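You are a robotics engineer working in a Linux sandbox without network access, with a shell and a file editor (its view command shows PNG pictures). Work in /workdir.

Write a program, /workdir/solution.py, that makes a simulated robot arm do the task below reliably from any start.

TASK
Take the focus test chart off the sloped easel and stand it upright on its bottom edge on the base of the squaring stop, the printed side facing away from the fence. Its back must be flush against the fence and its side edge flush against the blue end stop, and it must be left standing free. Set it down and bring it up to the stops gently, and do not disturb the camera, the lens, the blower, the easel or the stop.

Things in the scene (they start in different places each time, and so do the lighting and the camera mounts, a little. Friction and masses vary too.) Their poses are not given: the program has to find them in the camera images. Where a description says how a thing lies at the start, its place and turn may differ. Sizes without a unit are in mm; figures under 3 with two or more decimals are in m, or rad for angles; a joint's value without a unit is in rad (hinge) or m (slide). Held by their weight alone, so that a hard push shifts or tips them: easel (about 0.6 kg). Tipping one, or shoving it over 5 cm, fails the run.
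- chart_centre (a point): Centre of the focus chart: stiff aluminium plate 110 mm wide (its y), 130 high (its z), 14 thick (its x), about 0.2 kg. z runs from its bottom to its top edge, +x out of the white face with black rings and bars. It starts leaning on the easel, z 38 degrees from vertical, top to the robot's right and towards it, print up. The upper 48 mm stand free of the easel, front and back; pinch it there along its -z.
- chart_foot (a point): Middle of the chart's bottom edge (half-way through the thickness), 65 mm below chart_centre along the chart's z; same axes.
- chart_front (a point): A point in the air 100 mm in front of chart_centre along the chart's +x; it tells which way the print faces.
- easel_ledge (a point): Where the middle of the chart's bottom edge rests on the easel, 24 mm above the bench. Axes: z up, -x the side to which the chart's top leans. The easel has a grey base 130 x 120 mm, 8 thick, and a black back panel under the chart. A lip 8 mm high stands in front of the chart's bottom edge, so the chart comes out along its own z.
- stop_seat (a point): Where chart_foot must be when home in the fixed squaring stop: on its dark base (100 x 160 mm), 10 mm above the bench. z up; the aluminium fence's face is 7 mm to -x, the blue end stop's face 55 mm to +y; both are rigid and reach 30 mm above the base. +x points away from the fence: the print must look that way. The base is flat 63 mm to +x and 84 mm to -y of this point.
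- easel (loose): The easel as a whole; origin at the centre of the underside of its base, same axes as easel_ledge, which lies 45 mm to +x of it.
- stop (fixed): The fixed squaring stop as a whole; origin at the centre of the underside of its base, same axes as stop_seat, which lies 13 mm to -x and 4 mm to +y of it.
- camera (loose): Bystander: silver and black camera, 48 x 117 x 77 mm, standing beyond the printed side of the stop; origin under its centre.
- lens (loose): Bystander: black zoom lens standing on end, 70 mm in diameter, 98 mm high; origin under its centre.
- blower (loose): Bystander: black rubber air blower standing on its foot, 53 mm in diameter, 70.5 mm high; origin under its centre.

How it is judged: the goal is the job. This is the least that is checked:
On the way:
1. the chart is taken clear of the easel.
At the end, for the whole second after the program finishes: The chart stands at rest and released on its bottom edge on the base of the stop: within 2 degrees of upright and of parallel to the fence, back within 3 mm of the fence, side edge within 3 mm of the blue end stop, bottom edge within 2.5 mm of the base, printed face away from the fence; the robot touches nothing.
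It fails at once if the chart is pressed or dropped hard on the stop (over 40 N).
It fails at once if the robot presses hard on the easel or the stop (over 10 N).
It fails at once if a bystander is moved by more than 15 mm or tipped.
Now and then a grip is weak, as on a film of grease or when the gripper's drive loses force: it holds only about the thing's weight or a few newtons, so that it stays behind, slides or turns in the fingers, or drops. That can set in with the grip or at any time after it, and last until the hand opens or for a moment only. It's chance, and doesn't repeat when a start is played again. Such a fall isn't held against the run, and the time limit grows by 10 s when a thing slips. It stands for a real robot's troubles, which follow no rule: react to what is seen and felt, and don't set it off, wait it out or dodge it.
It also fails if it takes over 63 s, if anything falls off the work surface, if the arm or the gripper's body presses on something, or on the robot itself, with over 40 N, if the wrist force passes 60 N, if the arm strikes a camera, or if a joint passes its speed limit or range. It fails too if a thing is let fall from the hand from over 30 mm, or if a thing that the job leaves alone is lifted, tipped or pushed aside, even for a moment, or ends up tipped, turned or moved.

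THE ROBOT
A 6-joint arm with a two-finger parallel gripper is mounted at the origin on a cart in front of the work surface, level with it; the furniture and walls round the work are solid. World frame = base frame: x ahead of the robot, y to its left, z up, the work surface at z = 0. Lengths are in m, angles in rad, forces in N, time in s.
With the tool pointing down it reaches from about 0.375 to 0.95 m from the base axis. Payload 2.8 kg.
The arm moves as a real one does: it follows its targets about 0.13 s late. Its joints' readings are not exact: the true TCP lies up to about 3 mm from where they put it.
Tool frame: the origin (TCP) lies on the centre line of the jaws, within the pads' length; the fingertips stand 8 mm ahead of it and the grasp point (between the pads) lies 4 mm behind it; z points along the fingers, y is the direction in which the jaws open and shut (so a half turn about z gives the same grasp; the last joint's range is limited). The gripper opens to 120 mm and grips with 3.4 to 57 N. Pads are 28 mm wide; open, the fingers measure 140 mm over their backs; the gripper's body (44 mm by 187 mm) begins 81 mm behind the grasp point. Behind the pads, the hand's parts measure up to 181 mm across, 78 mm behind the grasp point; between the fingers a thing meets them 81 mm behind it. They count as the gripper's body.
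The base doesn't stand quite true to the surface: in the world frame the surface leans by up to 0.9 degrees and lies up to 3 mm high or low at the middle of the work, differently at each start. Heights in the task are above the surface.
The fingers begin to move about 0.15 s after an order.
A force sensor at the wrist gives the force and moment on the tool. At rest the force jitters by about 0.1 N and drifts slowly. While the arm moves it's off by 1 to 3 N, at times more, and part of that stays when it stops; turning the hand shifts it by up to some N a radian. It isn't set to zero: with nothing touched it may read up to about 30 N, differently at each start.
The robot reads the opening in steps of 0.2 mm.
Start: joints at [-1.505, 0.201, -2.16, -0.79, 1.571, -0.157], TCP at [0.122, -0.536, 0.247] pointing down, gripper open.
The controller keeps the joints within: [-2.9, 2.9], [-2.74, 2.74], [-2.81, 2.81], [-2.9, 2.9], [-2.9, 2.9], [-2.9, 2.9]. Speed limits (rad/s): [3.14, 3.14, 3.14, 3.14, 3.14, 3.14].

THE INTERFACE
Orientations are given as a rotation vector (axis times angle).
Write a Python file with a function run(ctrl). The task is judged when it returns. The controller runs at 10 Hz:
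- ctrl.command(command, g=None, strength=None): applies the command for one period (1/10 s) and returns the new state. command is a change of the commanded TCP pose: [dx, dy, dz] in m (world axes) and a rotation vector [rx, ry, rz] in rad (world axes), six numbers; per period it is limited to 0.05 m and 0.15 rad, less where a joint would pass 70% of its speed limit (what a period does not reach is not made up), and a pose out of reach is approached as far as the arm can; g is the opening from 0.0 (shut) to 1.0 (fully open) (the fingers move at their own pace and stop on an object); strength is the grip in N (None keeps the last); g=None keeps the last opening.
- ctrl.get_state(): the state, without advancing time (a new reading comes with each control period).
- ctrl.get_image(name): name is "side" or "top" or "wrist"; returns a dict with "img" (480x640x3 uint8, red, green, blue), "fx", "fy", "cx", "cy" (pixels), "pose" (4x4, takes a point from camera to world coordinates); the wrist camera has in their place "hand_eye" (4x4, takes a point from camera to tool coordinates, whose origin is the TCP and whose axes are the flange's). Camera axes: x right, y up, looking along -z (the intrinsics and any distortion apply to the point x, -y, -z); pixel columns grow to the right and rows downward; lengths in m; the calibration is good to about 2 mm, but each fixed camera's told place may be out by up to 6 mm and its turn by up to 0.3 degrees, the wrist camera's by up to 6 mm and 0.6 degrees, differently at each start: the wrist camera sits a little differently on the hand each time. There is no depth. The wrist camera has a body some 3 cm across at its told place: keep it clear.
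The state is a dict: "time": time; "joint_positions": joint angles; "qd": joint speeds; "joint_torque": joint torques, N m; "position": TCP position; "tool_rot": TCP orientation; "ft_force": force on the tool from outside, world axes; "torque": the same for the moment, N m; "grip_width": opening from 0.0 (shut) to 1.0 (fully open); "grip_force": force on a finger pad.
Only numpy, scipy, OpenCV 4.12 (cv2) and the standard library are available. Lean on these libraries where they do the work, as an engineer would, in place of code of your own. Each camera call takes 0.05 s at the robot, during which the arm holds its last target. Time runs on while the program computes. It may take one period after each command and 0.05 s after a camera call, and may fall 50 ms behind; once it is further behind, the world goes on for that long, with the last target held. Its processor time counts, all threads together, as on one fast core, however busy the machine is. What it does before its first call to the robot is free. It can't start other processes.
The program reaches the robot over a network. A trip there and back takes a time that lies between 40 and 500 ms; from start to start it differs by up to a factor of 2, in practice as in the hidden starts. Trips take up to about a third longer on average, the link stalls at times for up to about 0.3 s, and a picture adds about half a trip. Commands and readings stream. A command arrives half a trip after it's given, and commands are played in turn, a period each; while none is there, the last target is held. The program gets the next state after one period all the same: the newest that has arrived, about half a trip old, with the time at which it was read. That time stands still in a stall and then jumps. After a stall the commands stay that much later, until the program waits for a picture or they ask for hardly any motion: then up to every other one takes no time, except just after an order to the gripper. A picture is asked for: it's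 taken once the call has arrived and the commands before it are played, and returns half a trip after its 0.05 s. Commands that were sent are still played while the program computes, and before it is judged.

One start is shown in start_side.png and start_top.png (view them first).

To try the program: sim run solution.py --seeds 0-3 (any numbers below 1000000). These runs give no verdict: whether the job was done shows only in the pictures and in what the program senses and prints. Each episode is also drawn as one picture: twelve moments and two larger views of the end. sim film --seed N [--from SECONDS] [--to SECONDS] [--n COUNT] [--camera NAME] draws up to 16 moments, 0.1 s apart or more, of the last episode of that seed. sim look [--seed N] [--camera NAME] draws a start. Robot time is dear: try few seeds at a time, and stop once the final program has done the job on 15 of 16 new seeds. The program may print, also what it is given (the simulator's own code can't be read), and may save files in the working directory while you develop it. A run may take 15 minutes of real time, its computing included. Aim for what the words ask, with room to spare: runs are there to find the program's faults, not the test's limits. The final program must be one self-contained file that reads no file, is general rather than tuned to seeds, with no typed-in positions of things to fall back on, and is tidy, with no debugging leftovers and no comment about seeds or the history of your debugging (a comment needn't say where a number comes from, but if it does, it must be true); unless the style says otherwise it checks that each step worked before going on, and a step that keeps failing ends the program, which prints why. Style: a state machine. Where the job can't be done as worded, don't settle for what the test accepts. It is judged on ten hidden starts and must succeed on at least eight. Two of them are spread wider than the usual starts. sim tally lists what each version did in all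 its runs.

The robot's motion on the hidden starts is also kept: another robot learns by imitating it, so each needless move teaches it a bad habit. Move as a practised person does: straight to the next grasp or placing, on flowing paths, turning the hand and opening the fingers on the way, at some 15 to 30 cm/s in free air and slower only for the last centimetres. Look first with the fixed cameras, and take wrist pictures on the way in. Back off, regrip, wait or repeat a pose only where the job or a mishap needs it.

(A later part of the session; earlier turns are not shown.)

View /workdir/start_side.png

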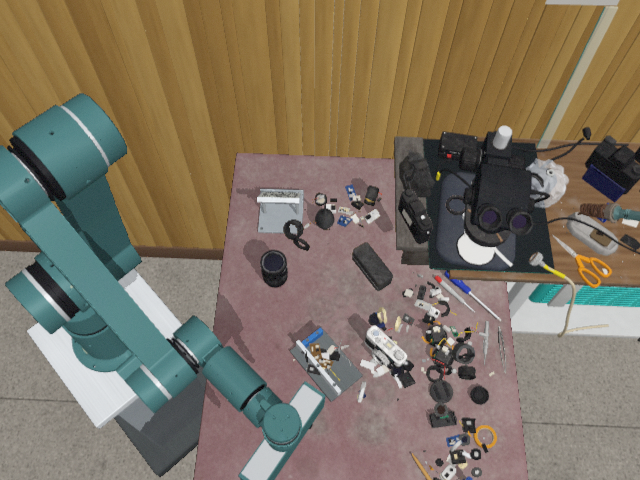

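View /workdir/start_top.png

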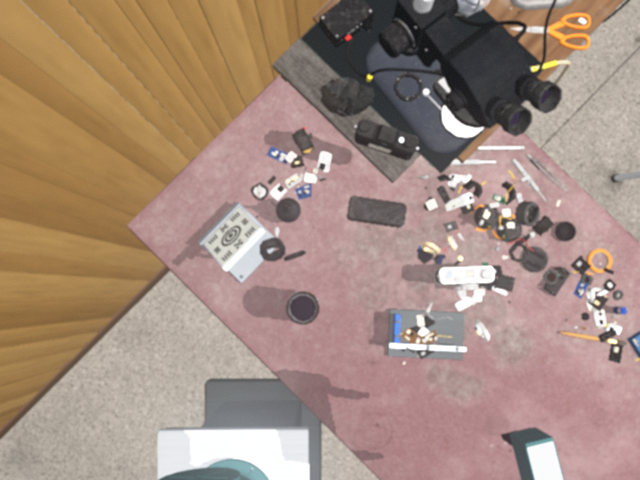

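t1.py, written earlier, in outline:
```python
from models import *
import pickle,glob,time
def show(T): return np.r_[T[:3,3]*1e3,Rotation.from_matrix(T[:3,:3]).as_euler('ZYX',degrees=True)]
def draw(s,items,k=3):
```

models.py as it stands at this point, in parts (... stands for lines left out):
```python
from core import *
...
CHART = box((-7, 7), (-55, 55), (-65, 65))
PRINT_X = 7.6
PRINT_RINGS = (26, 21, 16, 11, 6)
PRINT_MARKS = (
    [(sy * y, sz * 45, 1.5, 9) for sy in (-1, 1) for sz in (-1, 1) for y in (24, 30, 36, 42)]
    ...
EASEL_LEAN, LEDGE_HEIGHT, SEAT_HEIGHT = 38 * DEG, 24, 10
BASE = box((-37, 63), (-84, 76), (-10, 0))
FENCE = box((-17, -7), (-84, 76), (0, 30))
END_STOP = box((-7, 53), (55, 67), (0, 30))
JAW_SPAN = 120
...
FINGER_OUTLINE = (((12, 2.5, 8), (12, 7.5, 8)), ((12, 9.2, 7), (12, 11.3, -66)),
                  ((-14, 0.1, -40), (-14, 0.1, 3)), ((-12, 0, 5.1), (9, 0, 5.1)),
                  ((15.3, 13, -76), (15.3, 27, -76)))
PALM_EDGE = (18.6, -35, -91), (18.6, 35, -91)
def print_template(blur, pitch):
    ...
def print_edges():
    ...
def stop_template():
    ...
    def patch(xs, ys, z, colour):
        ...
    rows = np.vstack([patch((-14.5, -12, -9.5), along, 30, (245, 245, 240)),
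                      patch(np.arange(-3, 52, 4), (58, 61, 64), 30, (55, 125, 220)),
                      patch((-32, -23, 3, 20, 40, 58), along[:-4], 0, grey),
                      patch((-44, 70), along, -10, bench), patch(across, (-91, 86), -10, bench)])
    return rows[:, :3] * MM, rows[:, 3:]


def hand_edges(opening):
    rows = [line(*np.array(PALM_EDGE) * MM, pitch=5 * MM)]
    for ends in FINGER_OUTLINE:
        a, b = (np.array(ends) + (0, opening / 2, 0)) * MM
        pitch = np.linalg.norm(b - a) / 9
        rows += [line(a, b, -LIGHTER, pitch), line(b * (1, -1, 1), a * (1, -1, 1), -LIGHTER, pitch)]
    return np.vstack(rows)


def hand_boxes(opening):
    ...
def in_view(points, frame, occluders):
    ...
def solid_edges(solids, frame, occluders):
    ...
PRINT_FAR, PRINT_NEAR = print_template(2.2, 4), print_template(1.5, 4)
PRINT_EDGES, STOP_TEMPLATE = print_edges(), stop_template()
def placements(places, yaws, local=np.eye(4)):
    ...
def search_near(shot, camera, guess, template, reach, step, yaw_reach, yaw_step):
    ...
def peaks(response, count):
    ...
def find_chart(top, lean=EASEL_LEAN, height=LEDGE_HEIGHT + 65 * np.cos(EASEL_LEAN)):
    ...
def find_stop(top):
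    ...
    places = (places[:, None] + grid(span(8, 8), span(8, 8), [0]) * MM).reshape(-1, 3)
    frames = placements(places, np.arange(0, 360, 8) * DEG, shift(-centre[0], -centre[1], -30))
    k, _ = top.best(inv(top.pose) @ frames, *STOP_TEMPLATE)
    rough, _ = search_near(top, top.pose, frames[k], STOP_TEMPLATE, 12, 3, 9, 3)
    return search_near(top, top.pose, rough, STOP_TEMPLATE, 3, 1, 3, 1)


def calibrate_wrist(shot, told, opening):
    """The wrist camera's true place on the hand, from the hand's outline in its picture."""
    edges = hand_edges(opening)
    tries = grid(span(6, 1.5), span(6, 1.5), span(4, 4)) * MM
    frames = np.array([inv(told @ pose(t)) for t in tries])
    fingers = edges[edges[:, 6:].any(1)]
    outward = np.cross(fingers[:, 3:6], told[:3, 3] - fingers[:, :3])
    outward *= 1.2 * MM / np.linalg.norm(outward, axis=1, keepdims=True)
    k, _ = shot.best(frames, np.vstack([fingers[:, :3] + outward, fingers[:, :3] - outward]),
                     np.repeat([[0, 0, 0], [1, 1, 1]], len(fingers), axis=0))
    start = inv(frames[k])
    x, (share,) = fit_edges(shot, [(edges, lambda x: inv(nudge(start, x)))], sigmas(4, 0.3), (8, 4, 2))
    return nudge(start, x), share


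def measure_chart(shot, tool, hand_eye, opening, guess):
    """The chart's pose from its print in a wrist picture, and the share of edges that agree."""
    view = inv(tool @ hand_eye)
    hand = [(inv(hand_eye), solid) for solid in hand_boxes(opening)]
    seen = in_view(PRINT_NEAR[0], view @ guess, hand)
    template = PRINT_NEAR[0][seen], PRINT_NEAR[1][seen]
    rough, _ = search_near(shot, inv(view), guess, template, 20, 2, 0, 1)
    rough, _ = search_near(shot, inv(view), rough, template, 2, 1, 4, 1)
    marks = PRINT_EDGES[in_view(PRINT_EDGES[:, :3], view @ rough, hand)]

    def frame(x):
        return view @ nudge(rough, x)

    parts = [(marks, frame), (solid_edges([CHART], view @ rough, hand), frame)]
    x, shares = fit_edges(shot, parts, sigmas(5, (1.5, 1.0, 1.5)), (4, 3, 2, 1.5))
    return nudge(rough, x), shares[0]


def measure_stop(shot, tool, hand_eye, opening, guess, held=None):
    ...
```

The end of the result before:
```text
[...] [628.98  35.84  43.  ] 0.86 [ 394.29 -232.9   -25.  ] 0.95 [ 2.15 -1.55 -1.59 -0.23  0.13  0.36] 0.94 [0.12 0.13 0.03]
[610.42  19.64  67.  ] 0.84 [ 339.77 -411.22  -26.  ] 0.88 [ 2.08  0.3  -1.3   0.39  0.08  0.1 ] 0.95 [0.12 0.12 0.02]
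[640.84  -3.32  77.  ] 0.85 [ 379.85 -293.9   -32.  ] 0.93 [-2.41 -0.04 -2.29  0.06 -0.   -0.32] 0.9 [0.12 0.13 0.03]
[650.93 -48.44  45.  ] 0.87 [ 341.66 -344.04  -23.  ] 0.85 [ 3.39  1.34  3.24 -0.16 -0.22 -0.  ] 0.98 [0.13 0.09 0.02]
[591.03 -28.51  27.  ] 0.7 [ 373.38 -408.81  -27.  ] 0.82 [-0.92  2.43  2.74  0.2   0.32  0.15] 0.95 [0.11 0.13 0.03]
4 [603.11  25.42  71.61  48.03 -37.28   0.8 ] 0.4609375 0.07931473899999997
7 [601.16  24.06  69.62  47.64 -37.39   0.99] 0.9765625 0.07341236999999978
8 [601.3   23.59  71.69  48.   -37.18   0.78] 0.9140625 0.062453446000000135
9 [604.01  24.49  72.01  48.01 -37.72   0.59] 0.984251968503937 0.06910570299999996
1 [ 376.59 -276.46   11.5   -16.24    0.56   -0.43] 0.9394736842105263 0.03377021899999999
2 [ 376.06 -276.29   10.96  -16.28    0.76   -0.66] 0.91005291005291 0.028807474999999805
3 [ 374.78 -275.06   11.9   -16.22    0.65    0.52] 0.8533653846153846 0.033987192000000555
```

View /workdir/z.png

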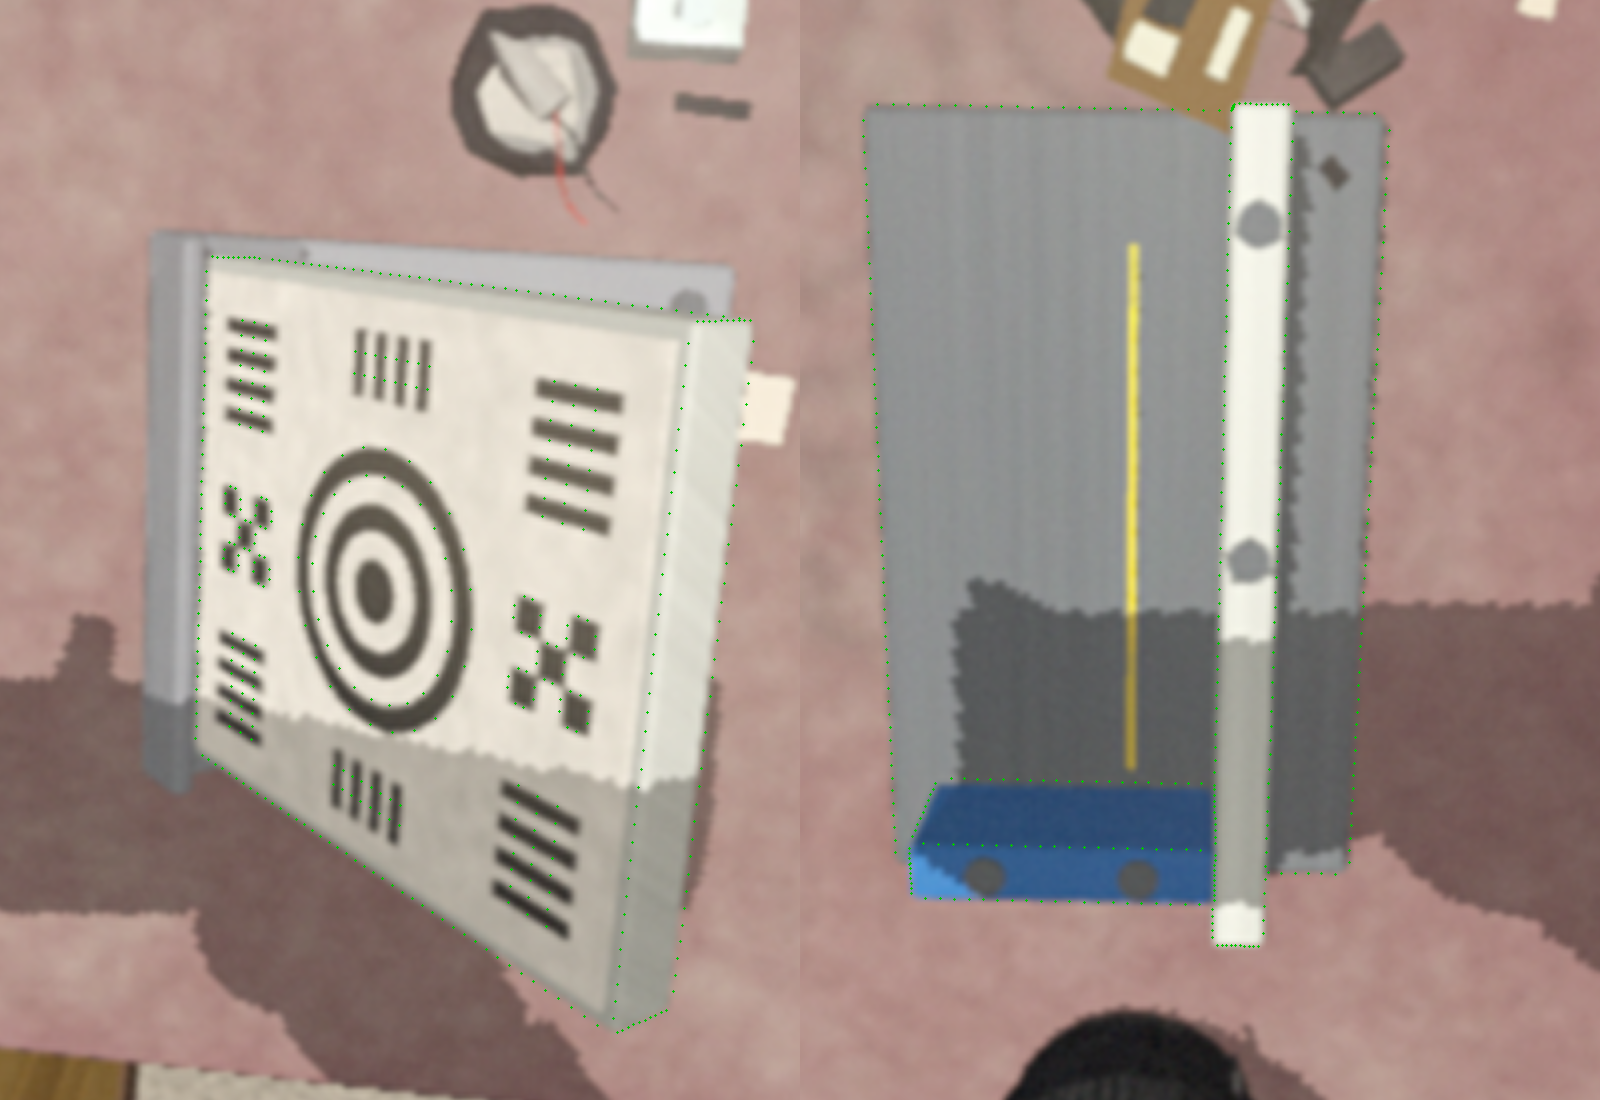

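```bash
cd /workdir; python3 - <<'E'
s=open('models.py').read()
s=s.replace("rows = [line(*np.array(PALM_EDGE) * MM, pitch=5 * MM)]","rows = []")
s=s.replace('''def hand_edges(opening):
    rows = []''','''def finger_edges(opening):
    rows = []''')
a=s.index('def calibrate_wrist');b=s.index('def measure_chart')
s=s[:a]+'''def calibrate_wrist(shot, told, opening):
    """The wrist camera's true place on the hand, from the hand's outline in its picture."""
    fingers = finger_edges(opening)
    palm = line(*np.array(PALM_EDGE) * MM, step=np.array([-0.8, 0.4, 0.4]))
    outward = np.cross(fingers[:, 3:6], told[:3, 3] - fingers[:, :3])
    outward *= 1.2 * MM / np.linalg.norm(outward, axis=1, keepdims=True)
    tries = grid(span(6, 1.2), span(6, 1.2), span(6, 2)) * MM
    frames = np.tile(inv(told), (len(tries), 1, 1))
    frames[:, :3, 3] -= tries
    k, _ = shot.best(frames, np.vstack([fingers[:, :3] + outward, fingers[:, :3] - outward]),
                     np.repeat([[0, 0, 0], [1, 1, 1]], len(fingers), axis=0))
    start = inv(frames[k])

    def frame(x):
        return inv(nudge(start, x))

    x, shares = fit_edges(shot, [(fingers, frame), (palm, frame)], sigmas(5, 0.3), (12, 6, 3, 2))
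    return nudge(start, x), min(shares)


'''+s[b:]
s+='''

def measure_hold(shot, hand_eye, guess):
    """The chart's pose in the fingers, and the share of its edges that agree."""
    view = inv(hand_eye)
    hand = [(view, solid) for solid in hand_boxes(14)]
    edges = solid_edges([CHART], view @ guess, hand)
    x, (share,) = fit_edges(shot, [(edges, lambda x: view @ nudge(guess, x))],
                            sigmas((0.3, 3, 3), (2, 0.15, 0.15)), (8, 4, 2, 1.5))
    return nudge(guess, x), share
'''
open('models.py','w').write(s)
E
OMP_NUM_THREADS=1 python3 t1.py | cut -c1-150
cat > arm.py <<'E'
from models import *

# -------------------------------------------------------------------- motion

PERIOD = 0.1
START_JOINTS = (-1.505, 0.201, -2.16, -0.79, 1.571, -0.157)
TURN_SPEED = 0.9


def forward(q):
    """The tool's pose for the given joint angles."""
    return (shift(z=329.9) @ turn(z=q[0]) @ turn(y=q[1]) @ shift(z=419.3) @ turn(y=-q[2])
            @ shift(z=369) @ turn(y=q[3]) @ shift(y=86.2, z=200) @ turn(z=q[4]) @ shift(y=-232.1)
            @ turn(y=-q[5]) @ turn(x=np.pi / 2) @ turn(z=np.pi / 2))


class Arm:
    """Keeps the commanded tool pose and streams smooth paths."""

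    def __init__(self, ctrl):
        self.ctrl = ctrl
        self.state = ctrl.get_state()
        self.target = forward(START_JOINTS)

    @property
    def tool(self):
        return pose(self.state["position"], self.state["tool_rot"])

    @property
    def opening(self):
        return self.state["grip_width"] * JAW_SPAN

    def step(self, target=None, opening=None, strength=None):
        target = self.target if target is None else target
        change = np.r_[target[:3, 3] - self.target[:3, 3], rotvec(target @ inv(self.target))]
        g = None if opening is None else float(opening) / JAW_SPAN
        self.state = self.ctrl.command(change, g, strength)
        self.target = target

    def path(self, legs, blend):
        """Poses, one per period, along (pose, speed) legs with rounded corners and soft ends."""
        knots, times, last = [np.r_[self.target[:3, 3], 0, 0, 0]], [0.0], self.target
        for goal, speed in legs:
            knots.append(np.r_[goal[:3, 3], rotvec(goal @ inv(self.target))])
            times.append(times[-1] + max(np.linalg.norm(goal[:3, 3] - last[:3, 3]) / speed,
                                         np.linalg.norm(rotvec(goal @ inv(last))) / TURN_SPEED, 0.05))
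            last = goal
        lags, weights = np.linspace(0, blend, 15), np.hanning(15) / np.hanning(15).sum()
        count = int(np.ceil((times[-1] + blend) / PERIOD - 0.5))
        clock = np.linspace(0, times[-1] + blend, count + 1)[1:]
        points = np.array([np.interp(clock[:, None] - lags, times, k) @ weights for k in np.transpose(knots)])
        return [pose(p[:3], p[3:]) @ pose(rotvec=rotvec(self.target)) for p in points.T]

    def move(self, legs, opening=None, blend=0.5):
        poses, start = self.path(legs, blend), self.opening
        for k, target in enumerate(poses, 1):
            self.step(target, None if opening is None else np.interp(k, (0, 0.7 * len(poses)), (start, opening)))

    def settle(self, speed=0.012, limit=10):
        for _ in range(limit):
            before = self.state
            self.step()
            lapse = self.state["time"] - before["time"]
            if lapse > 0 and np.linalg.norm(self.state["position"] - before["position"]) < speed * lapse:
                break

    def picture(self, name):
        data = self.ctrl.get_image(name)
        self.state = self.ctrl.get_state()
        return data
E
cat > ex2.py <<'E'
from arm import *
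np.set_printoptions(precision=2,suppress=True,linewidth=200)
def show(T): return np.r_[T[:3,3]*1e3,Rotation.from_matrix(T[:3,:3]).as_euler('ZYX',degrees=True)]
PINCH=shift(z=33)@np.array([[0,-1,0,0],[-1,0,0,0],[0,0,-1,0],[0,0,0,1.]])
def run(ctrl):
    A=Arm(ctrl)
    top=Shot(A.picture('top'));w=A.picture('wrist')
    c0,_=find_chart(top);s0,_=find_stop(top);he,sh=calibrate_wrist(Shot(w),w['hand_eye'],A.opening)
    view=c0@shift(x=22,z=105)@turn(y=24*DEG)@shift(z=-33)@PINCH
    A.move([(view,.28)],opening=60);A.settle()
    c,sh=measure_chart(Shot(A.picture('wrist')),A.tool,he,A.opening,c0);print('chart',show(c0),show(c),sh)
    s0[:2,3]+=c[:2,3]-c0[:2,3]
    A.move([(c@shift(z=48)@PINCH,.15),(c@shift(z=10)@PINCH,.1),(c@PINCH,.05)],opening=36,blend=.4);A.settle()
    print('at grasp',show(inv(c@PINCH)@A.tool))
    w=A.picture('wrist');h,sh=measure_hold(Shot(w),he,inv(A.tool)@c);print('open',show(inv(inv(A.tool)@c)@h),show(PINCH@h),sh)
    for o in (24,16,8,0,0,0): A.step(opening=o,strength=20)
    hold=inv(A.tool)@c
    hover=s0@shift(28,5,115+65)@PINCH
    out=c@shift(z=14)@PINCH
    up=pose(rotvec=.35*rotvec(hover@inv(out)))@pose(rotvec=rotvec(out));d=hover[:3,3]-out[:3,3];up[:3,3]=out[:3,3]+d*[.07,.07,.95]
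    A.move([(out,.05),(up,.22),(hover,.27)]);A.settle()
    S=Shot(A.picture('wrist'))
    h,sh=measure_hold(S,he,inv(PINCH));print('hold',show(PINCH@h),show(PINCH@hold),sh)
    s,sh=measure_stop(S,A.tool,he,A.opening,s0,h);print('stop',show(s0),show(s),sh)
    ctrl.note('stop',s);ctrl.note('hold',h)
    at=lambda x,y,z:s@shift(x,y,z+65)@inv(h)
    A.move([(at(8,-8,45),.18),(at(4,-4,14),.1),(at(3,-3,5),.03)],blend=.4)
    p=np.array([3,-3,5.])
    def wrench():
        f=A.state['ft_force'];return np.r_[s[:3,:3].T@f,s[:3,:3].T@A.state['torque']]
    def foot(): return (inv(s)@A.tool@h@shift(z=-65))[:3,3]*1e3
    def go(d,n,test,strength=None):
        for i in range(n):
            p[:]+=d;A.step(at(*p),strength=strength);w=wrench()-w0
            print(round(A.state['time'],2),p,foot(),w[:3],w[3:]*10,round(A.opening,1),round(A.state['grip_force'],1))
            if test(w):break
    w0=wrench()
    go(np.array([0,0,-.5]),2,lambda w:0,10);w0=wrench()
    go(np.array([0,0,-.5]),18,lambda w:w[2]>2)
    p[2]=foot()[2]+.3;print('down')
    go(np.zeros(3),4,lambda w:0)
    go(np.array([-.5,0,0]),12,lambda w:w[0]>5);print('fence');p[0]=foot()[0]
    go(np.zeros(3),3,lambda w:0)
    go(np.array([0,.5,0]),12,lambda w:w[1]<-5);print('end');p[1]=foot()[1]
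    go(np.zeros(3),4,lambda w:0)
    S=Shot(A.picture('wrist'));h2,sh=measure_hold(S,he,h);print('hold',show(PINCH@h2),sh)
    for o in (18,26,40,40,40): A.step(opening=o)
    A.move([(shift(z=70)@A.target,.15)]);A.settle();A.picture('wrist');A.picture('top');A.picture('side')
E
cat > build.py <<'E'
import sys,re
main=sys.argv[1]
body=''.join(re.sub(r'^from (core|models|arm) import \*\n','\n',open(f).read(),flags=re.M) for f in ['core.py','models.py','arm.py',main])
open('dev.py','w').write(body+open('harness.py').read())
E
cat > harness.py <<'E'

import pickle as _pk
class _Spy:
    def __init__(s,c): s.c=c;s.log=[];s.pics=[];s.notes={};s.name=None;s.f=None
    def _w(s,*x): _pk.dump(x,s.f);s.f.flush()
    def _open(s):
        if s.f is None:
            import time;s.name='/workdir/d/r_%d.pkl'%(time.time_ns()//1000%10**11);s.f=open(s.name,'wb');print('LOG',s.name)
    def command(s,c,g=None,strength=None):
        st=s.c.command(c,g,strength);s._open();s._w('cmd',np.array(c),g,strength,st);return st
    def get_state(s): return s.c.get_state()
    def get_image(s,n):
        d=s.c.get_image(n);s._open();s._w('pic',n,d,s.c.get_state());return d
    def note(s,k,v): s._w('note',k,v)
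_run=run
def run(ctrl): _run(_Spy(ctrl))
E
python3 build.py ex2.py; sim run dev.py --seeds 1
```

```text
[550.42  62.39  67.  ] 0.86 [ 370.03 -335.16  -15.  ] 0.87 [-2.47  2.28 -1.32 -0.27 -0.35  0.04] 0.91 [0.12 0.08 0.03]
[598.18  27.22  48.  ] 0.86 [ 370.82 -271.4   -16.  ] 0.95 [ 4.14  1.1  -0.74 -0.17 -0.04  0.08] 0.92 [0.09 0.09 0.03]
[489.12 -94.67  13.  ] 0.85 [ 456.24 -327.82  -30.  ] 0.95 [-0.3   2.91  1.31  0.33  0.24 -0.01] 0.92 [0.09 0.09 0.04]
[497.25  19.8   51.  ] 0.88 [ 416.94 -365.18  -16.  ] 0.88 [-0.6  -1.25 -3.04 -0.04 -0.21  0.17] 0.89 [0.1  0.12 0.04]
[556.59  -1.61  61.  ] 0.85 [ 390.55 -288.94  -11.  ] 0.93 [-0.06 -4.    3.82 -0.29 -0.08  0.16] 0.87 [0.08 0.07 0.03]
[624.63   8.45  21.  ] 0.86 [ 337.47 -362.14  -24.  ] 0.89 [-1.63 -6.    0.86  0.34 -0.02  0.01] 0.91 [0.1  0.11 0.04]
[488.19 -35.66  59.5 ] 0.87 [ 330.46 -375.42  -24.  ] 0.88 [-2.36 -0.11 -4.63 -0.1  -0.25  0.1 ] 0.9 [0.11 0.12 0.04]
[628.98  35.84  43.  ] 0.86 [ 394.29 -232.9   -25.  ] 0.95 [ 2.14 -1.4  -1.68 -0.22  0.13  0.3 ] 0.87 [0.12 0.11 0.05]
[610.42  19.64  67.  ] 0.84 [ 339.77 -411.22  -26.  ] 0.88 [ 2.21  0.38 -1.39  0.41  0.14  0.07] 0.92 [0.13 0.11 0.04]
[640.84  -3.32  77.  ] 0.85 [ 379.85 -293.9   -32.  ] 0.93 [-2.26  0.12 -2.38  0.07  0.05 -0.38] 0.7 [0.11 0.1  0.04]
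[650.93 -48.44  45.  ] 0.87 [ 341.66 -344.04  -23.  ] 0.85 [ 3.4   1.39  3.19 -0.16 -0.22 -0.02] 0.99 [0.12 0.13 0.03]
[591.03 -28.51  27.  ] 0.7 [ 373.38 -408.81  -27.  ] 0.82 [-0.92  2.58  2.63  0.22  0.33  0.09] 0.94 [0.12 0.12 0.05]
4 [603.13  25.68  71.44  48.06 -37.31   0.79] 0.4609375 0.06801925300000011
7 [601.1   24.19  69.59  47.62 -37.41   1.04] 0.9765625 0.06729428799999937
8 [601.27  23.67  71.64  47.98 -37.2    0.82] 0.91796875 0.06230356799999992
9 [604.09  24.59  71.95  48.03 -37.75   0.59] 0.9921259842519685 0.06969074200000058
1 [ 376.73 -276.32   11.42  -16.23    0.54   -0.39] 0.9394736842105263 0.03750968599999993
2 [ 376.13 -276.21   10.92  -16.27    0.75   -0.64] 0.9126984126984127 0.034246458000000146
3 [ 374.85 -274.87   11.78  -16.2     0.66    0.55] 0.8557692307692307 0.03305840199999999
seed 1: ran (19.61 s, 0.25 s of it while the program computed)
  peaks (forces smoothed over 0.04 s; joint_speed as a share of its limit): {'wrist_N': 5.39, 'joint_speed': 0.33}
  printed:
    LOG /workdir/d/r_19998047430.pkl
    chart [598.18  27.22  75.22  48.   -38.     0.  ] [602.55  24.46  71.33  47.66 -37.47   1.04] 0.85546875
    at grasp [-0.13 -0.32 -0.42 -0.02  0.01  0.06]
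    open [ 0.47  2.13 -0.61  0.16 -0.07  1.35] [ 0.24  2.04 -0.96  0.15 -0.04  1.37] 0.8560606060606061
    hold [-0.31  0.15 -1.75 -0.11  0.17 -0.15] [-0.59 -0.21 -0.24 -0.06  0.07  0.01] 0.6060606060606061
    stop [ 375.19 -274.16   10.    -16.      0.      0.  ] [ 377.03 -276.34   12.37  -16.24    0.55   -0.42] 0.8734939759036144
    10.62 [ 3.  -3.   4.5] [ 3.13 -4.09  5.66] [ 0.44  0.17 -0.2 ] [-0.15 -0.06 -0.11] 13.9 10.0
    10.72 [ 3. -3.  4.] [ 3.1  -4.05  5.35] [ 0.36 -0.02 -0.13] [-0.09 -0.19 -0.2 ] 13.9 10.0
    10.82 [ 3.  -3.   3.5] [ 2.88 -3.89  4.74] [-0.3   0.32  0.2 ] [0.01 0.08 0.05] 13.9 10.0
    10.93 [ 3. -3.  3.] [ 2.72 -3.8   4.12] [0.15 0.14 0.28] [-0.02  0.11  0.14] 13.9 10.0
    11.03 [ 3.  -3.   2.5] [ 2.62 -3.74  3.53] [0.09 0.33 0.28] [ 0.06 -0.06  0.07] 13.9 10.0
    11.12 [ 3. -3.  2.] [ 2.57 -3.7   2.98] [0.13 0.36 0.12] [ 0.   -0.08 -0.01] 13.9 10.0
    11.22 [ 3.  -3.   1.5] [ 2.54 -3.67  2.46] [-0.06  0.04  0.18] [-0.03 -0.   -0.14] 13.9 10.0
    11.32 [ 3. -3.  1.] [ 2.42 -3.87  1.95] [0.13 0.06 0.18] [-0.09 -0.03  0.16] 13.9 10.0
    11.43 [ 3.  -3.   0.5] [ 2.54 -3.59  1.45] [ 0.23  0.27 -0.01] [ 0.05 -0.16  0.13] 13.9 10.0
    11.53 [ 3. -3.  0.] [ 2.6  -3.3   0.94] [ 0.01 -0.07  0.05] [ 0.11 -0.04  0.15] 13.9 10.0
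    11.62 [ 3.  -3.  -0.5] [ 2.65 -3.18  0.43] [-0.03 -0.08  0.03] [ 0.05 -0.08  0.14] 13.9 10.0
    11.72 [ 3. -3. -1.] [ 2.67 -3.15 -0.05] [-0.04 -0.21  0.28] [-0.06 -0.08  0.11] 13.9 10.0
    11.82 [ 3.  -3.  -1.5] [ 2.68 -3.14 -0.55] [ 0.02 -0.1   0.08] [ 0.12 -0.04  0.04] 13.9 10.0
    11.93 [ 3. -3. -2.] [ 2.66 -3.12 -1.07] [ 0.  -0.1  0.3] [-0.01  0.09  0.07] 13.9 10.0
    12.03 [ 3.  -3.  -2.5] [ 2.67 -3.11 -1.56] [ 0.24 -0.2   0.1 ] [-0.03  0.07  0.2 ] 13.9 10.0
    12.12 [ 3. -3. -3.] [ 2.68 -3.12 -2.05] [ 0.31 -0.14  0.06] [-0.04 -0.01  0.16] 13.9 10.0
    12.22 [ 3.  -3.  -3.5] [ 2.67 -3.11 -2.56] [-0.04 -0.09  0.54] [0.02 0.01 0.06] 13.9 10.0
    12.32 [ 3. -3. -4.] [ 2.68 -3.11 -3.06] [0.16 0.04 0.29] [ 0.13 -0.03  0.01] 13.9 10.0
    12.43 [ 3.  -3.  -4.5] [ 2.67 -3.11 -3.56] [-0.15 -0.15  0.52] [ 0.05 -0.06  0.01] 13.9 10.0
    12.53 [ 3. -3. -5.] [ 2.67 -3.09 -4.07] [-0.18 -0.11  0.58] [0.05 0.01 0.09] 13.9 10.0
    down
    12.62 [ 3.   -3.   -3.77] [ 2.66 -3.08 -4.57] [-0.17  0.17  0.59] [-0.01 -0.18  0.13] 13.9 10.0
    12.72 [ 3.   -3.   -3.77] [ 2.7  -3.1  -4.59] [-0.34 -0.02  0.78] [-0.01 -0.02 -0.02] 13.9 10.0
    12.82 [ 3.   -3.   -3.77] [ 2.57 -3.02 -4.7 ] [-0.6   0.38  0.47] [ 0.13  0.2  -0.04] 13.9 10.0
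    12.93 [ 3.   -3.   -3.77] [ 2.64 -3.1  -4.65] [-0.11 -0.06  0.57] [-0.09  0.06  0.11] 13.9 10.0
    13.03 [ 2.5  -3.   -3.77] [ 2.66 -3.1  -4.64] [-0.46  0.09  0.61] [-0.11  0.05  0.08] 13.9 10.0
    13.12 [ 2.   -3.   -3.77] [ 2.61 -3.05 -4.69] [-0.15  0.34  0.54] [-0.01  0.09  0.09] 13.9 10.0
    13.22 [ 1.5  -3.   -3.77] [ 2.04 -2.71 -4.72] [0.01 0.07 0.36] [-0.04 -0.2   0.11] 13.9 10.0
    13.32 [ 1.   -3.   -3.77] [ 1.45 -2.39 -4.43] [-0.01  0.36  0.18] [-0.03 -0.09  0.12] 13.9 10.0
    13.43 [ 0.5  -3.   -3.77] [ 1.15 -2.21 -4.1 ] [0.09 0.12 0.12] [ 0.05 -0.02 -0.04] 13.9 10.0
    13.53 [ 0.   -3.   -3.77] [ 0.61 -1.89 -4.05] [0.02 0.25 0.1 ] [-0.04 -0.14  0.09] 13.9 10.0
    13.62 [-0.5  -3.   -3.77] [ 0.03 -1.53 -4.1 ] [0.29 0.28 0.35] [ 0.18 -0.03  0.04] 13.9 10.0
    13.72 [-1.   -3.   -3.77] [-0.63 -1.2  -4.21] [0.04 0.58 0.02] [ 0.43 -0.14  0.05] 13.9 10.0
    13.82 [-1.5  -3.   -3.77] [-1.06 -1.47 -4.19] [ 1.37  0.54 -0.49] [ 0.43 -3.61 -0.52] 13.9 10.0
    13.93 [-2.   -3.   -3.77] [-1.22 -1.66 -4.04] [ 2.24  0.98 -0.58] [ 1.33 -6.73 -1.04] 13.9 10.0
    14.03 [-2.5  -3.   -3.77] [-1.28 -2.11 -3.68] [ 3.15  0.51 -0.71] [ 1.06 -8.14 -0.96] 13.9 10.0
    14.12 [-3.   -3.   -3.77] [-1.51 -2.23 -3.52] [ 3.58  0.96 -0.47] [ 1.33 -9.52 -0.44] 14.1 10.1
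    fence
    14.22 [-1.51 -3.   -3.77] [-1.9  -2.28 -3.44] [ 3.76  0.95 -0.12] [  1.62 -10.56  -0.19] 14.1 10.1
    14.32 [-1.51 -3.   -3.77] [-1.95 -2.28 -3.44] [3.75 1.11 0.2 ] [  1.78 -10.51  -0.2 ] 14.1 10.1
    14.43 [-1.51 -3.   -3.77] [-1.97 -2.27 -3.44] [ 3.92  0.93 -0.1 ] [  1.68 -10.44  -0.14] 14.1 10.1
    14.53 [-1.51 -2.5  -3.77] [-1.97 -2.28 -3.43] [ 3.46  0.96 -0.1 ] [  1.7  -10.42  -0.08] 14.1 10.1
    14.62 [-1.51 -2.   -3.77] [-2.03 -2.4  -3.44] [ 3.89  1.3  -0.05] [  2.83 -11.03   0.07] 14.1 10.1
    14.72 [-1.51 -1.5  -3.77] [-2.11 -2.6  -3.41] [3.9  1.29 0.15] [  2.88 -11.11   0.34] 14.1 10.1
    14.82 [-1.51 -1.   -3.77] [-2.18 -2.74 -3.4 ] [4.2  1.   0.27] [  2.92 -11.54   0.68] 14.1 10.1
    14.93 [-1.51 -0.5  -3.77] [-2.23 -2.8  -3.41] [4.1  0.76 0.04] [  2.66 -11.76   1.07] 14.1 10.1
    15.03 [-1.51  0.   -3.77] [-2.27 -2.79 -3.36] [ 4.27 -0.58 -0.58] [ -0.8  -11.56   0.72] 14.1 10.1
    15.12 [-1.51  0.5  -3.77] [-2.16 -2.4  -3.3 ] [ 3.27 -1.06  0.48] [-2.16 -9.34  0.37] 14.1 10.1
    15.22 [-1.51  1.   -3.77] [-2.08 -1.57 -3.41] [ 2.81 -0.7   0.07] [-1.9  -8.01  0.28] 14.1 10.0
    15.32 [-1.51  1.5  -3.77] [-1.98 -0.88 -3.47] [ 2.52 -0.6  -0.06] [-1.58 -6.87 -0.16] 14.1 10.0
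    15.43 [-1.51  2.   -3.77] [-1.89 -0.31 -3.52] [ 2.31 -0.69  0.32] [-1.43 -6.03 -0.23] 14.1 10.0
    15.53 [-1.51  2.5  -3.77] [-1.86 -0.19 -3.5 ] [ 1.74 -1.24  0.15] [-3.21 -5.22 -0.19] 14.1 10.0
    15.62 [-1.51  3.   -3.77] [-1.75 -0.08 -3.43] [ 1.37 -2.42  0.28] [-5.9  -3.9  -0.31] 14.1 10.0
    end
    15.72 [-1.51 -0.08 -3.77] [-1.66  0.08 -3.33] [ 1.33 -4.01  1.21] [-9.65 -3.95 -0.48] 14.1 10.0
    15.82 [-1.51 -0.08 -3.77] [-1.43  1.17 -3.49] [ 1.5  -2.9   0.51] [-7.99 -4.85 -0.13] 13.9 10.0
    15.93 [-1.51 -0.08 -3.77] [-1.43  1.18 -3.48] [ 1.16 -3.31  0.5 ] [-9.09 -4.55 -0.62] 13.9 10.0
    16.02 [-1.51 -0.08 -3.77] [-1.33  1.29 -3.47] [ 0.95 -3.6   1.24] [-9.16 -3.93 -0.64] 13.9 10.0
    hold [-0.34 -1.99 -3.83 -0.03  0.16 -2.59] 0.48484848484848486
seed 1 drawn, picture: /workdir/pics/film_15_1.png
1 run
```

```bash
cd /workdir; cat > lg.py <<'E'
import pickle,glob,sys
from t1 import *
def load(f=None):
    f=f or sorted(glob.glob('d/r_*.pkl'))[-1]
    if not f.endswith('pkl'): f='d/r_%s.pkl'%f
    o=[];h=open(f,'rb')
    try:
        while 1:o.append(pickle.load(h))
    except EOFError: return o
def wrists(L): return [(e[2],e[3]) for e in L if e[0]=='pic' and e[1]=='wrist']
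E
python3 -c "
from lg import *
L=load();W=wrists(L)
I=[cv2.resize(d['img'][100:430,230:420,::-1],None,fx=2,fy=2,interpolation=cv2.INTER_CUBIC) for d,s in W[1:]]
J=[cv2.resize(d['img'][120:285,280:375,::-1],None,fx=4,fy=4,interpolation=cv2.INTER_CUBIC) for d,s in W[1:]]
cv2.imwrite('z.png',np.vstack([np.hstack(I),np.hstack(J)]))
for e in L:
  if e[0]=='cmd' and 3<e[4]['time']<8.5: s=e[4];print(round(s['time'],2),s['position']*1e3,s['ft_force'],s['torque']*10,round(s['grip_width']*120,1),round(s['grip_force'],1))
"
```

View /workdir/z.png

View /workdir/pics/film_15_1.png

```text
3.05 [506.32 -77.52 184.13] [ 0.52 -5.8  -2.82] [-1.22  1.41 -0.13] 59.9 0.0
3.15 [524.04 -56.53 181.15] [ 1.13 -4.53 -1.47] [-1.25  1.32 -0.24] 59.9 0.0
3.25 [540.55 -36.78 178.25] [ 1.59 -3.62 -3.06] [-1.16  1.25 -0.35] 59.9 0.0
3.35 [553.35 -21.1  175.84] [ 0.17 -5.05 -2.5 ] [-1.26  1.28 -0.28] 59.9 0.0
3.45 [561.31 -12.13 174.11] [ 0.98 -3.92 -1.67] [-1.14  1.16 -0.29] 59.9 0.0
3.55 [564.42  -8.94 172.77] [ 1.22 -3.93 -2.47] [-1.32  1.35 -0.22] 59.9 0.0
3.65 [565.38  -8.37 172.21] [ 0.88 -4.4  -2.51] [-1.29  1.51 -0.32] 59.9 0.0
3.75 [565.78  -8.31 171.96] [ 1.24 -4.38 -2.37] [-1.32  1.4  -0.25] 59.9 0.0
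4.04 [566.16  -8.   171.61] [ 0.61 -4.16 -2.22] [-1.5   1.5  -0.31] 59.9 0.0
4.14 [566.41  -7.82 171.67] [ 0.71 -4.21 -2.34] [-1.6   1.78 -0.37] 59.9 0.0
4.24 [569.34  -5.76 172.9 ] [ 0.8  -3.89 -2.41] [-1.16  1.71 -0.22] 57.8 0.0
4.34 [572.69  -5.68 171.94] [ 1.31 -4.64 -0.96] [-1.69  1.26 -0.44] 55.4 0.0
4.44 [573.02  -6.4  164.71] [ 0.93 -4.77 -1.11] [-2.25  2.01 -0.33] 53.1 0.0
4.54 [573.55  -7.97 155.99] [ 1.36 -4.41 -1.23] [-2.54  2.39 -0.19] 50.5 0.0
4.64 [574.27  -9.47 147.07] [ 1.53 -4.85 -1.48] [-3.07  2.96 -0.36] 48.2 0.0
4.74 [575.31  -9.89 137.83] [ 1.18 -4.86 -2.07] [-3.86  3.39 -0.32] 45.6 0.0
4.84 [575.31  -6.73 128.05] [ 0.53 -4.72 -2.18] [-4.01  3.81 -0.21] 43.3 0.0
4.94 [577.89  -5.08 119.66] [ 0.76 -6.01 -1.9 ] [-4.69  3.58 -0.92] 40.7 0.0
5.04 [582.03  -1.   112.54] [ 0.29 -4.48 -1.72] [-4.03  3.4  -0.45] 38.4 0.0
5.14 [585.21   3.3  106.12] [ 1.11 -4.76 -1.68] [-3.83  3.37 -0.35] 36.2 0.0
5.24 [587.41   6.74 101.6 ] [ 0.68 -3.97 -2.52] [-3.88  3.52 -0.4 ] 36.0 0.0
5.34 [588.71   8.75  99.11] [ 0.58 -4.66 -2.15] [-3.92  3.52 -0.41] 36.0 0.0
5.44 [589.21   9.28  98.15] [ 0.83 -4.73 -1.73] [-3.87  3.48 -0.37] 36.0 0.0
5.54 [589.38   9.31  98.05] [ 0.93 -4.56 -1.6 ] [-3.89  3.53 -0.45] 36.0 0.0
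5.78 [589.33   9.27  97.83] [ 0.73 -4.75 -1.91] [-3.92  3.38 -0.41] 36.0 0.0
5.88 [589.3    9.28  97.74] [ 0.51 -4.68 -1.87] [-3.9   3.46 -0.45] 36.0 0.0
5.98 [589.29   9.3   97.68] [ 0.38 -4.81 -1.73] [-3.98  3.45 -0.6 ] 26.6 0.0
6.08 [589.26   9.3   97.64] [ 0.61 -4.84 -1.7 ] [-3.93  3.59 -0.34] 17.8 0.0
6.18 [589.51   9.58  98.04] [ 1.89 -4.14 -1.21] [-2.72  0.28 -0.7 ] 13.9 20.0
6.28 [589.51   9.58  98.04] [ 1.59 -3.79 -1.6 ] [-2.44  0.65 -0.1 ] 13.9 20.0
6.38 [589.51   9.58  98.04] [ 1.37 -3.55 -1.05] [-1.41  0.51  0.06] 13.9 20.0
6.48 [589.51   9.57  98.04] [ 1.63 -3.31 -0.91] [-1.07  0.34  0.18] 13.9 20.0
6.58 [589.52   9.56  98.04] [ 1.43 -3.38 -0.72] [-0.62  0.38  0.34] 13.9 20.0
6.68 [589.52   9.55  98.05] [ 1.76 -3.18 -1.23] [-0.61 -0.01  0.15] 13.9 20.0
6.78 [588.56   8.84  99.3 ] [ 1.3  -3.59 -4.78] [-4.69  4.02 -0.72] 13.9 20.0
6.88 [585.92   6.84 104.68] [ 1.55 -3.61 -5.33] [-4.98  4.41  0.27] 13.9 20.0
6.98 [583.59   3.16 114.98] [ 0.99 -4.16 -5.26] [-5.23  4.78  0.16] 13.9 20.0
7.08 [581.27  -2.61 130.6 ] [ 1.13 -3.66 -4.49] [-4.19  3.94  0.27] 13.9 20.0
7.18 [578.81  -8.37 150.32] [-0.44 -4.4  -6.23] [-5.87  6.31 -0.29] 13.9 20.0
7.28 [576.38 -12.45 172.15] [ 0.96 -5.97 -5.4 ] [-4.9   5.48 -0.12] 13.9 20.0
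7.38 [572.84 -18.04 192.67] [ 0.26 -4.52 -4.28] [-3.61  4.92 -0.1 ] 13.9 20.0
7.48 [566.41 -25.96 208.22] [ 1.69 -3.34 -3.37] [-2.11  3.96  0.4 ] 13.9 20.0
7.58 [555.57 -41.24 216.07] [ 0.72 -4.39 -4.02] [-3.    4.12 -0.06] 13.9 20.0
7.68 [541.69 -61.74 218.35] [ 0.81 -5.98 -4.01] [-2.43  4.18  0.07] 13.9 20.0
7.78 [526.91 -84.29 218.91] [ 0.34 -5.76 -3.97] [-2.26  3.91  0.2 ] 13.9 20.0
7.88 [ 512.13 -107.23  219.44] [ 0.83 -4.15 -5.2 ] [-1.88  3.61  0.11] 13.9 20.0
7.98 [ 497.36 -130.2   219.98] [ 0.26 -4.53 -3.73] [-1.58  3.1   0.12] 13.9 20.0
8.08 [ 481.96 -152.73  219.96] [ 0.42 -4.57 -4.06] [-1.53  2.48  0.19] 13.9 20.0
8.18 [ 464.76 -173.94  218.07] [ 0.54 -4.49 -5.37] [-0.78  2.45  0.34] 13.9 20.0
8.28 [ 449.31 -196.11  217.67] [-0.31 -3.87 -4.26] [-0.7   1.83  0.41] 13.9 20.0
8.38 [ 435.1  -219.04  218.55] [ 0.35 -4.75 -3.68] [-0.62  0.96  0.34] 13.9 20.0
8.48 [ 421.34 -240.42  218.99] [ 1.07 -4.26 -5.7 ] [-0.49  0.76  0.5 ] 13.9 20.0
```

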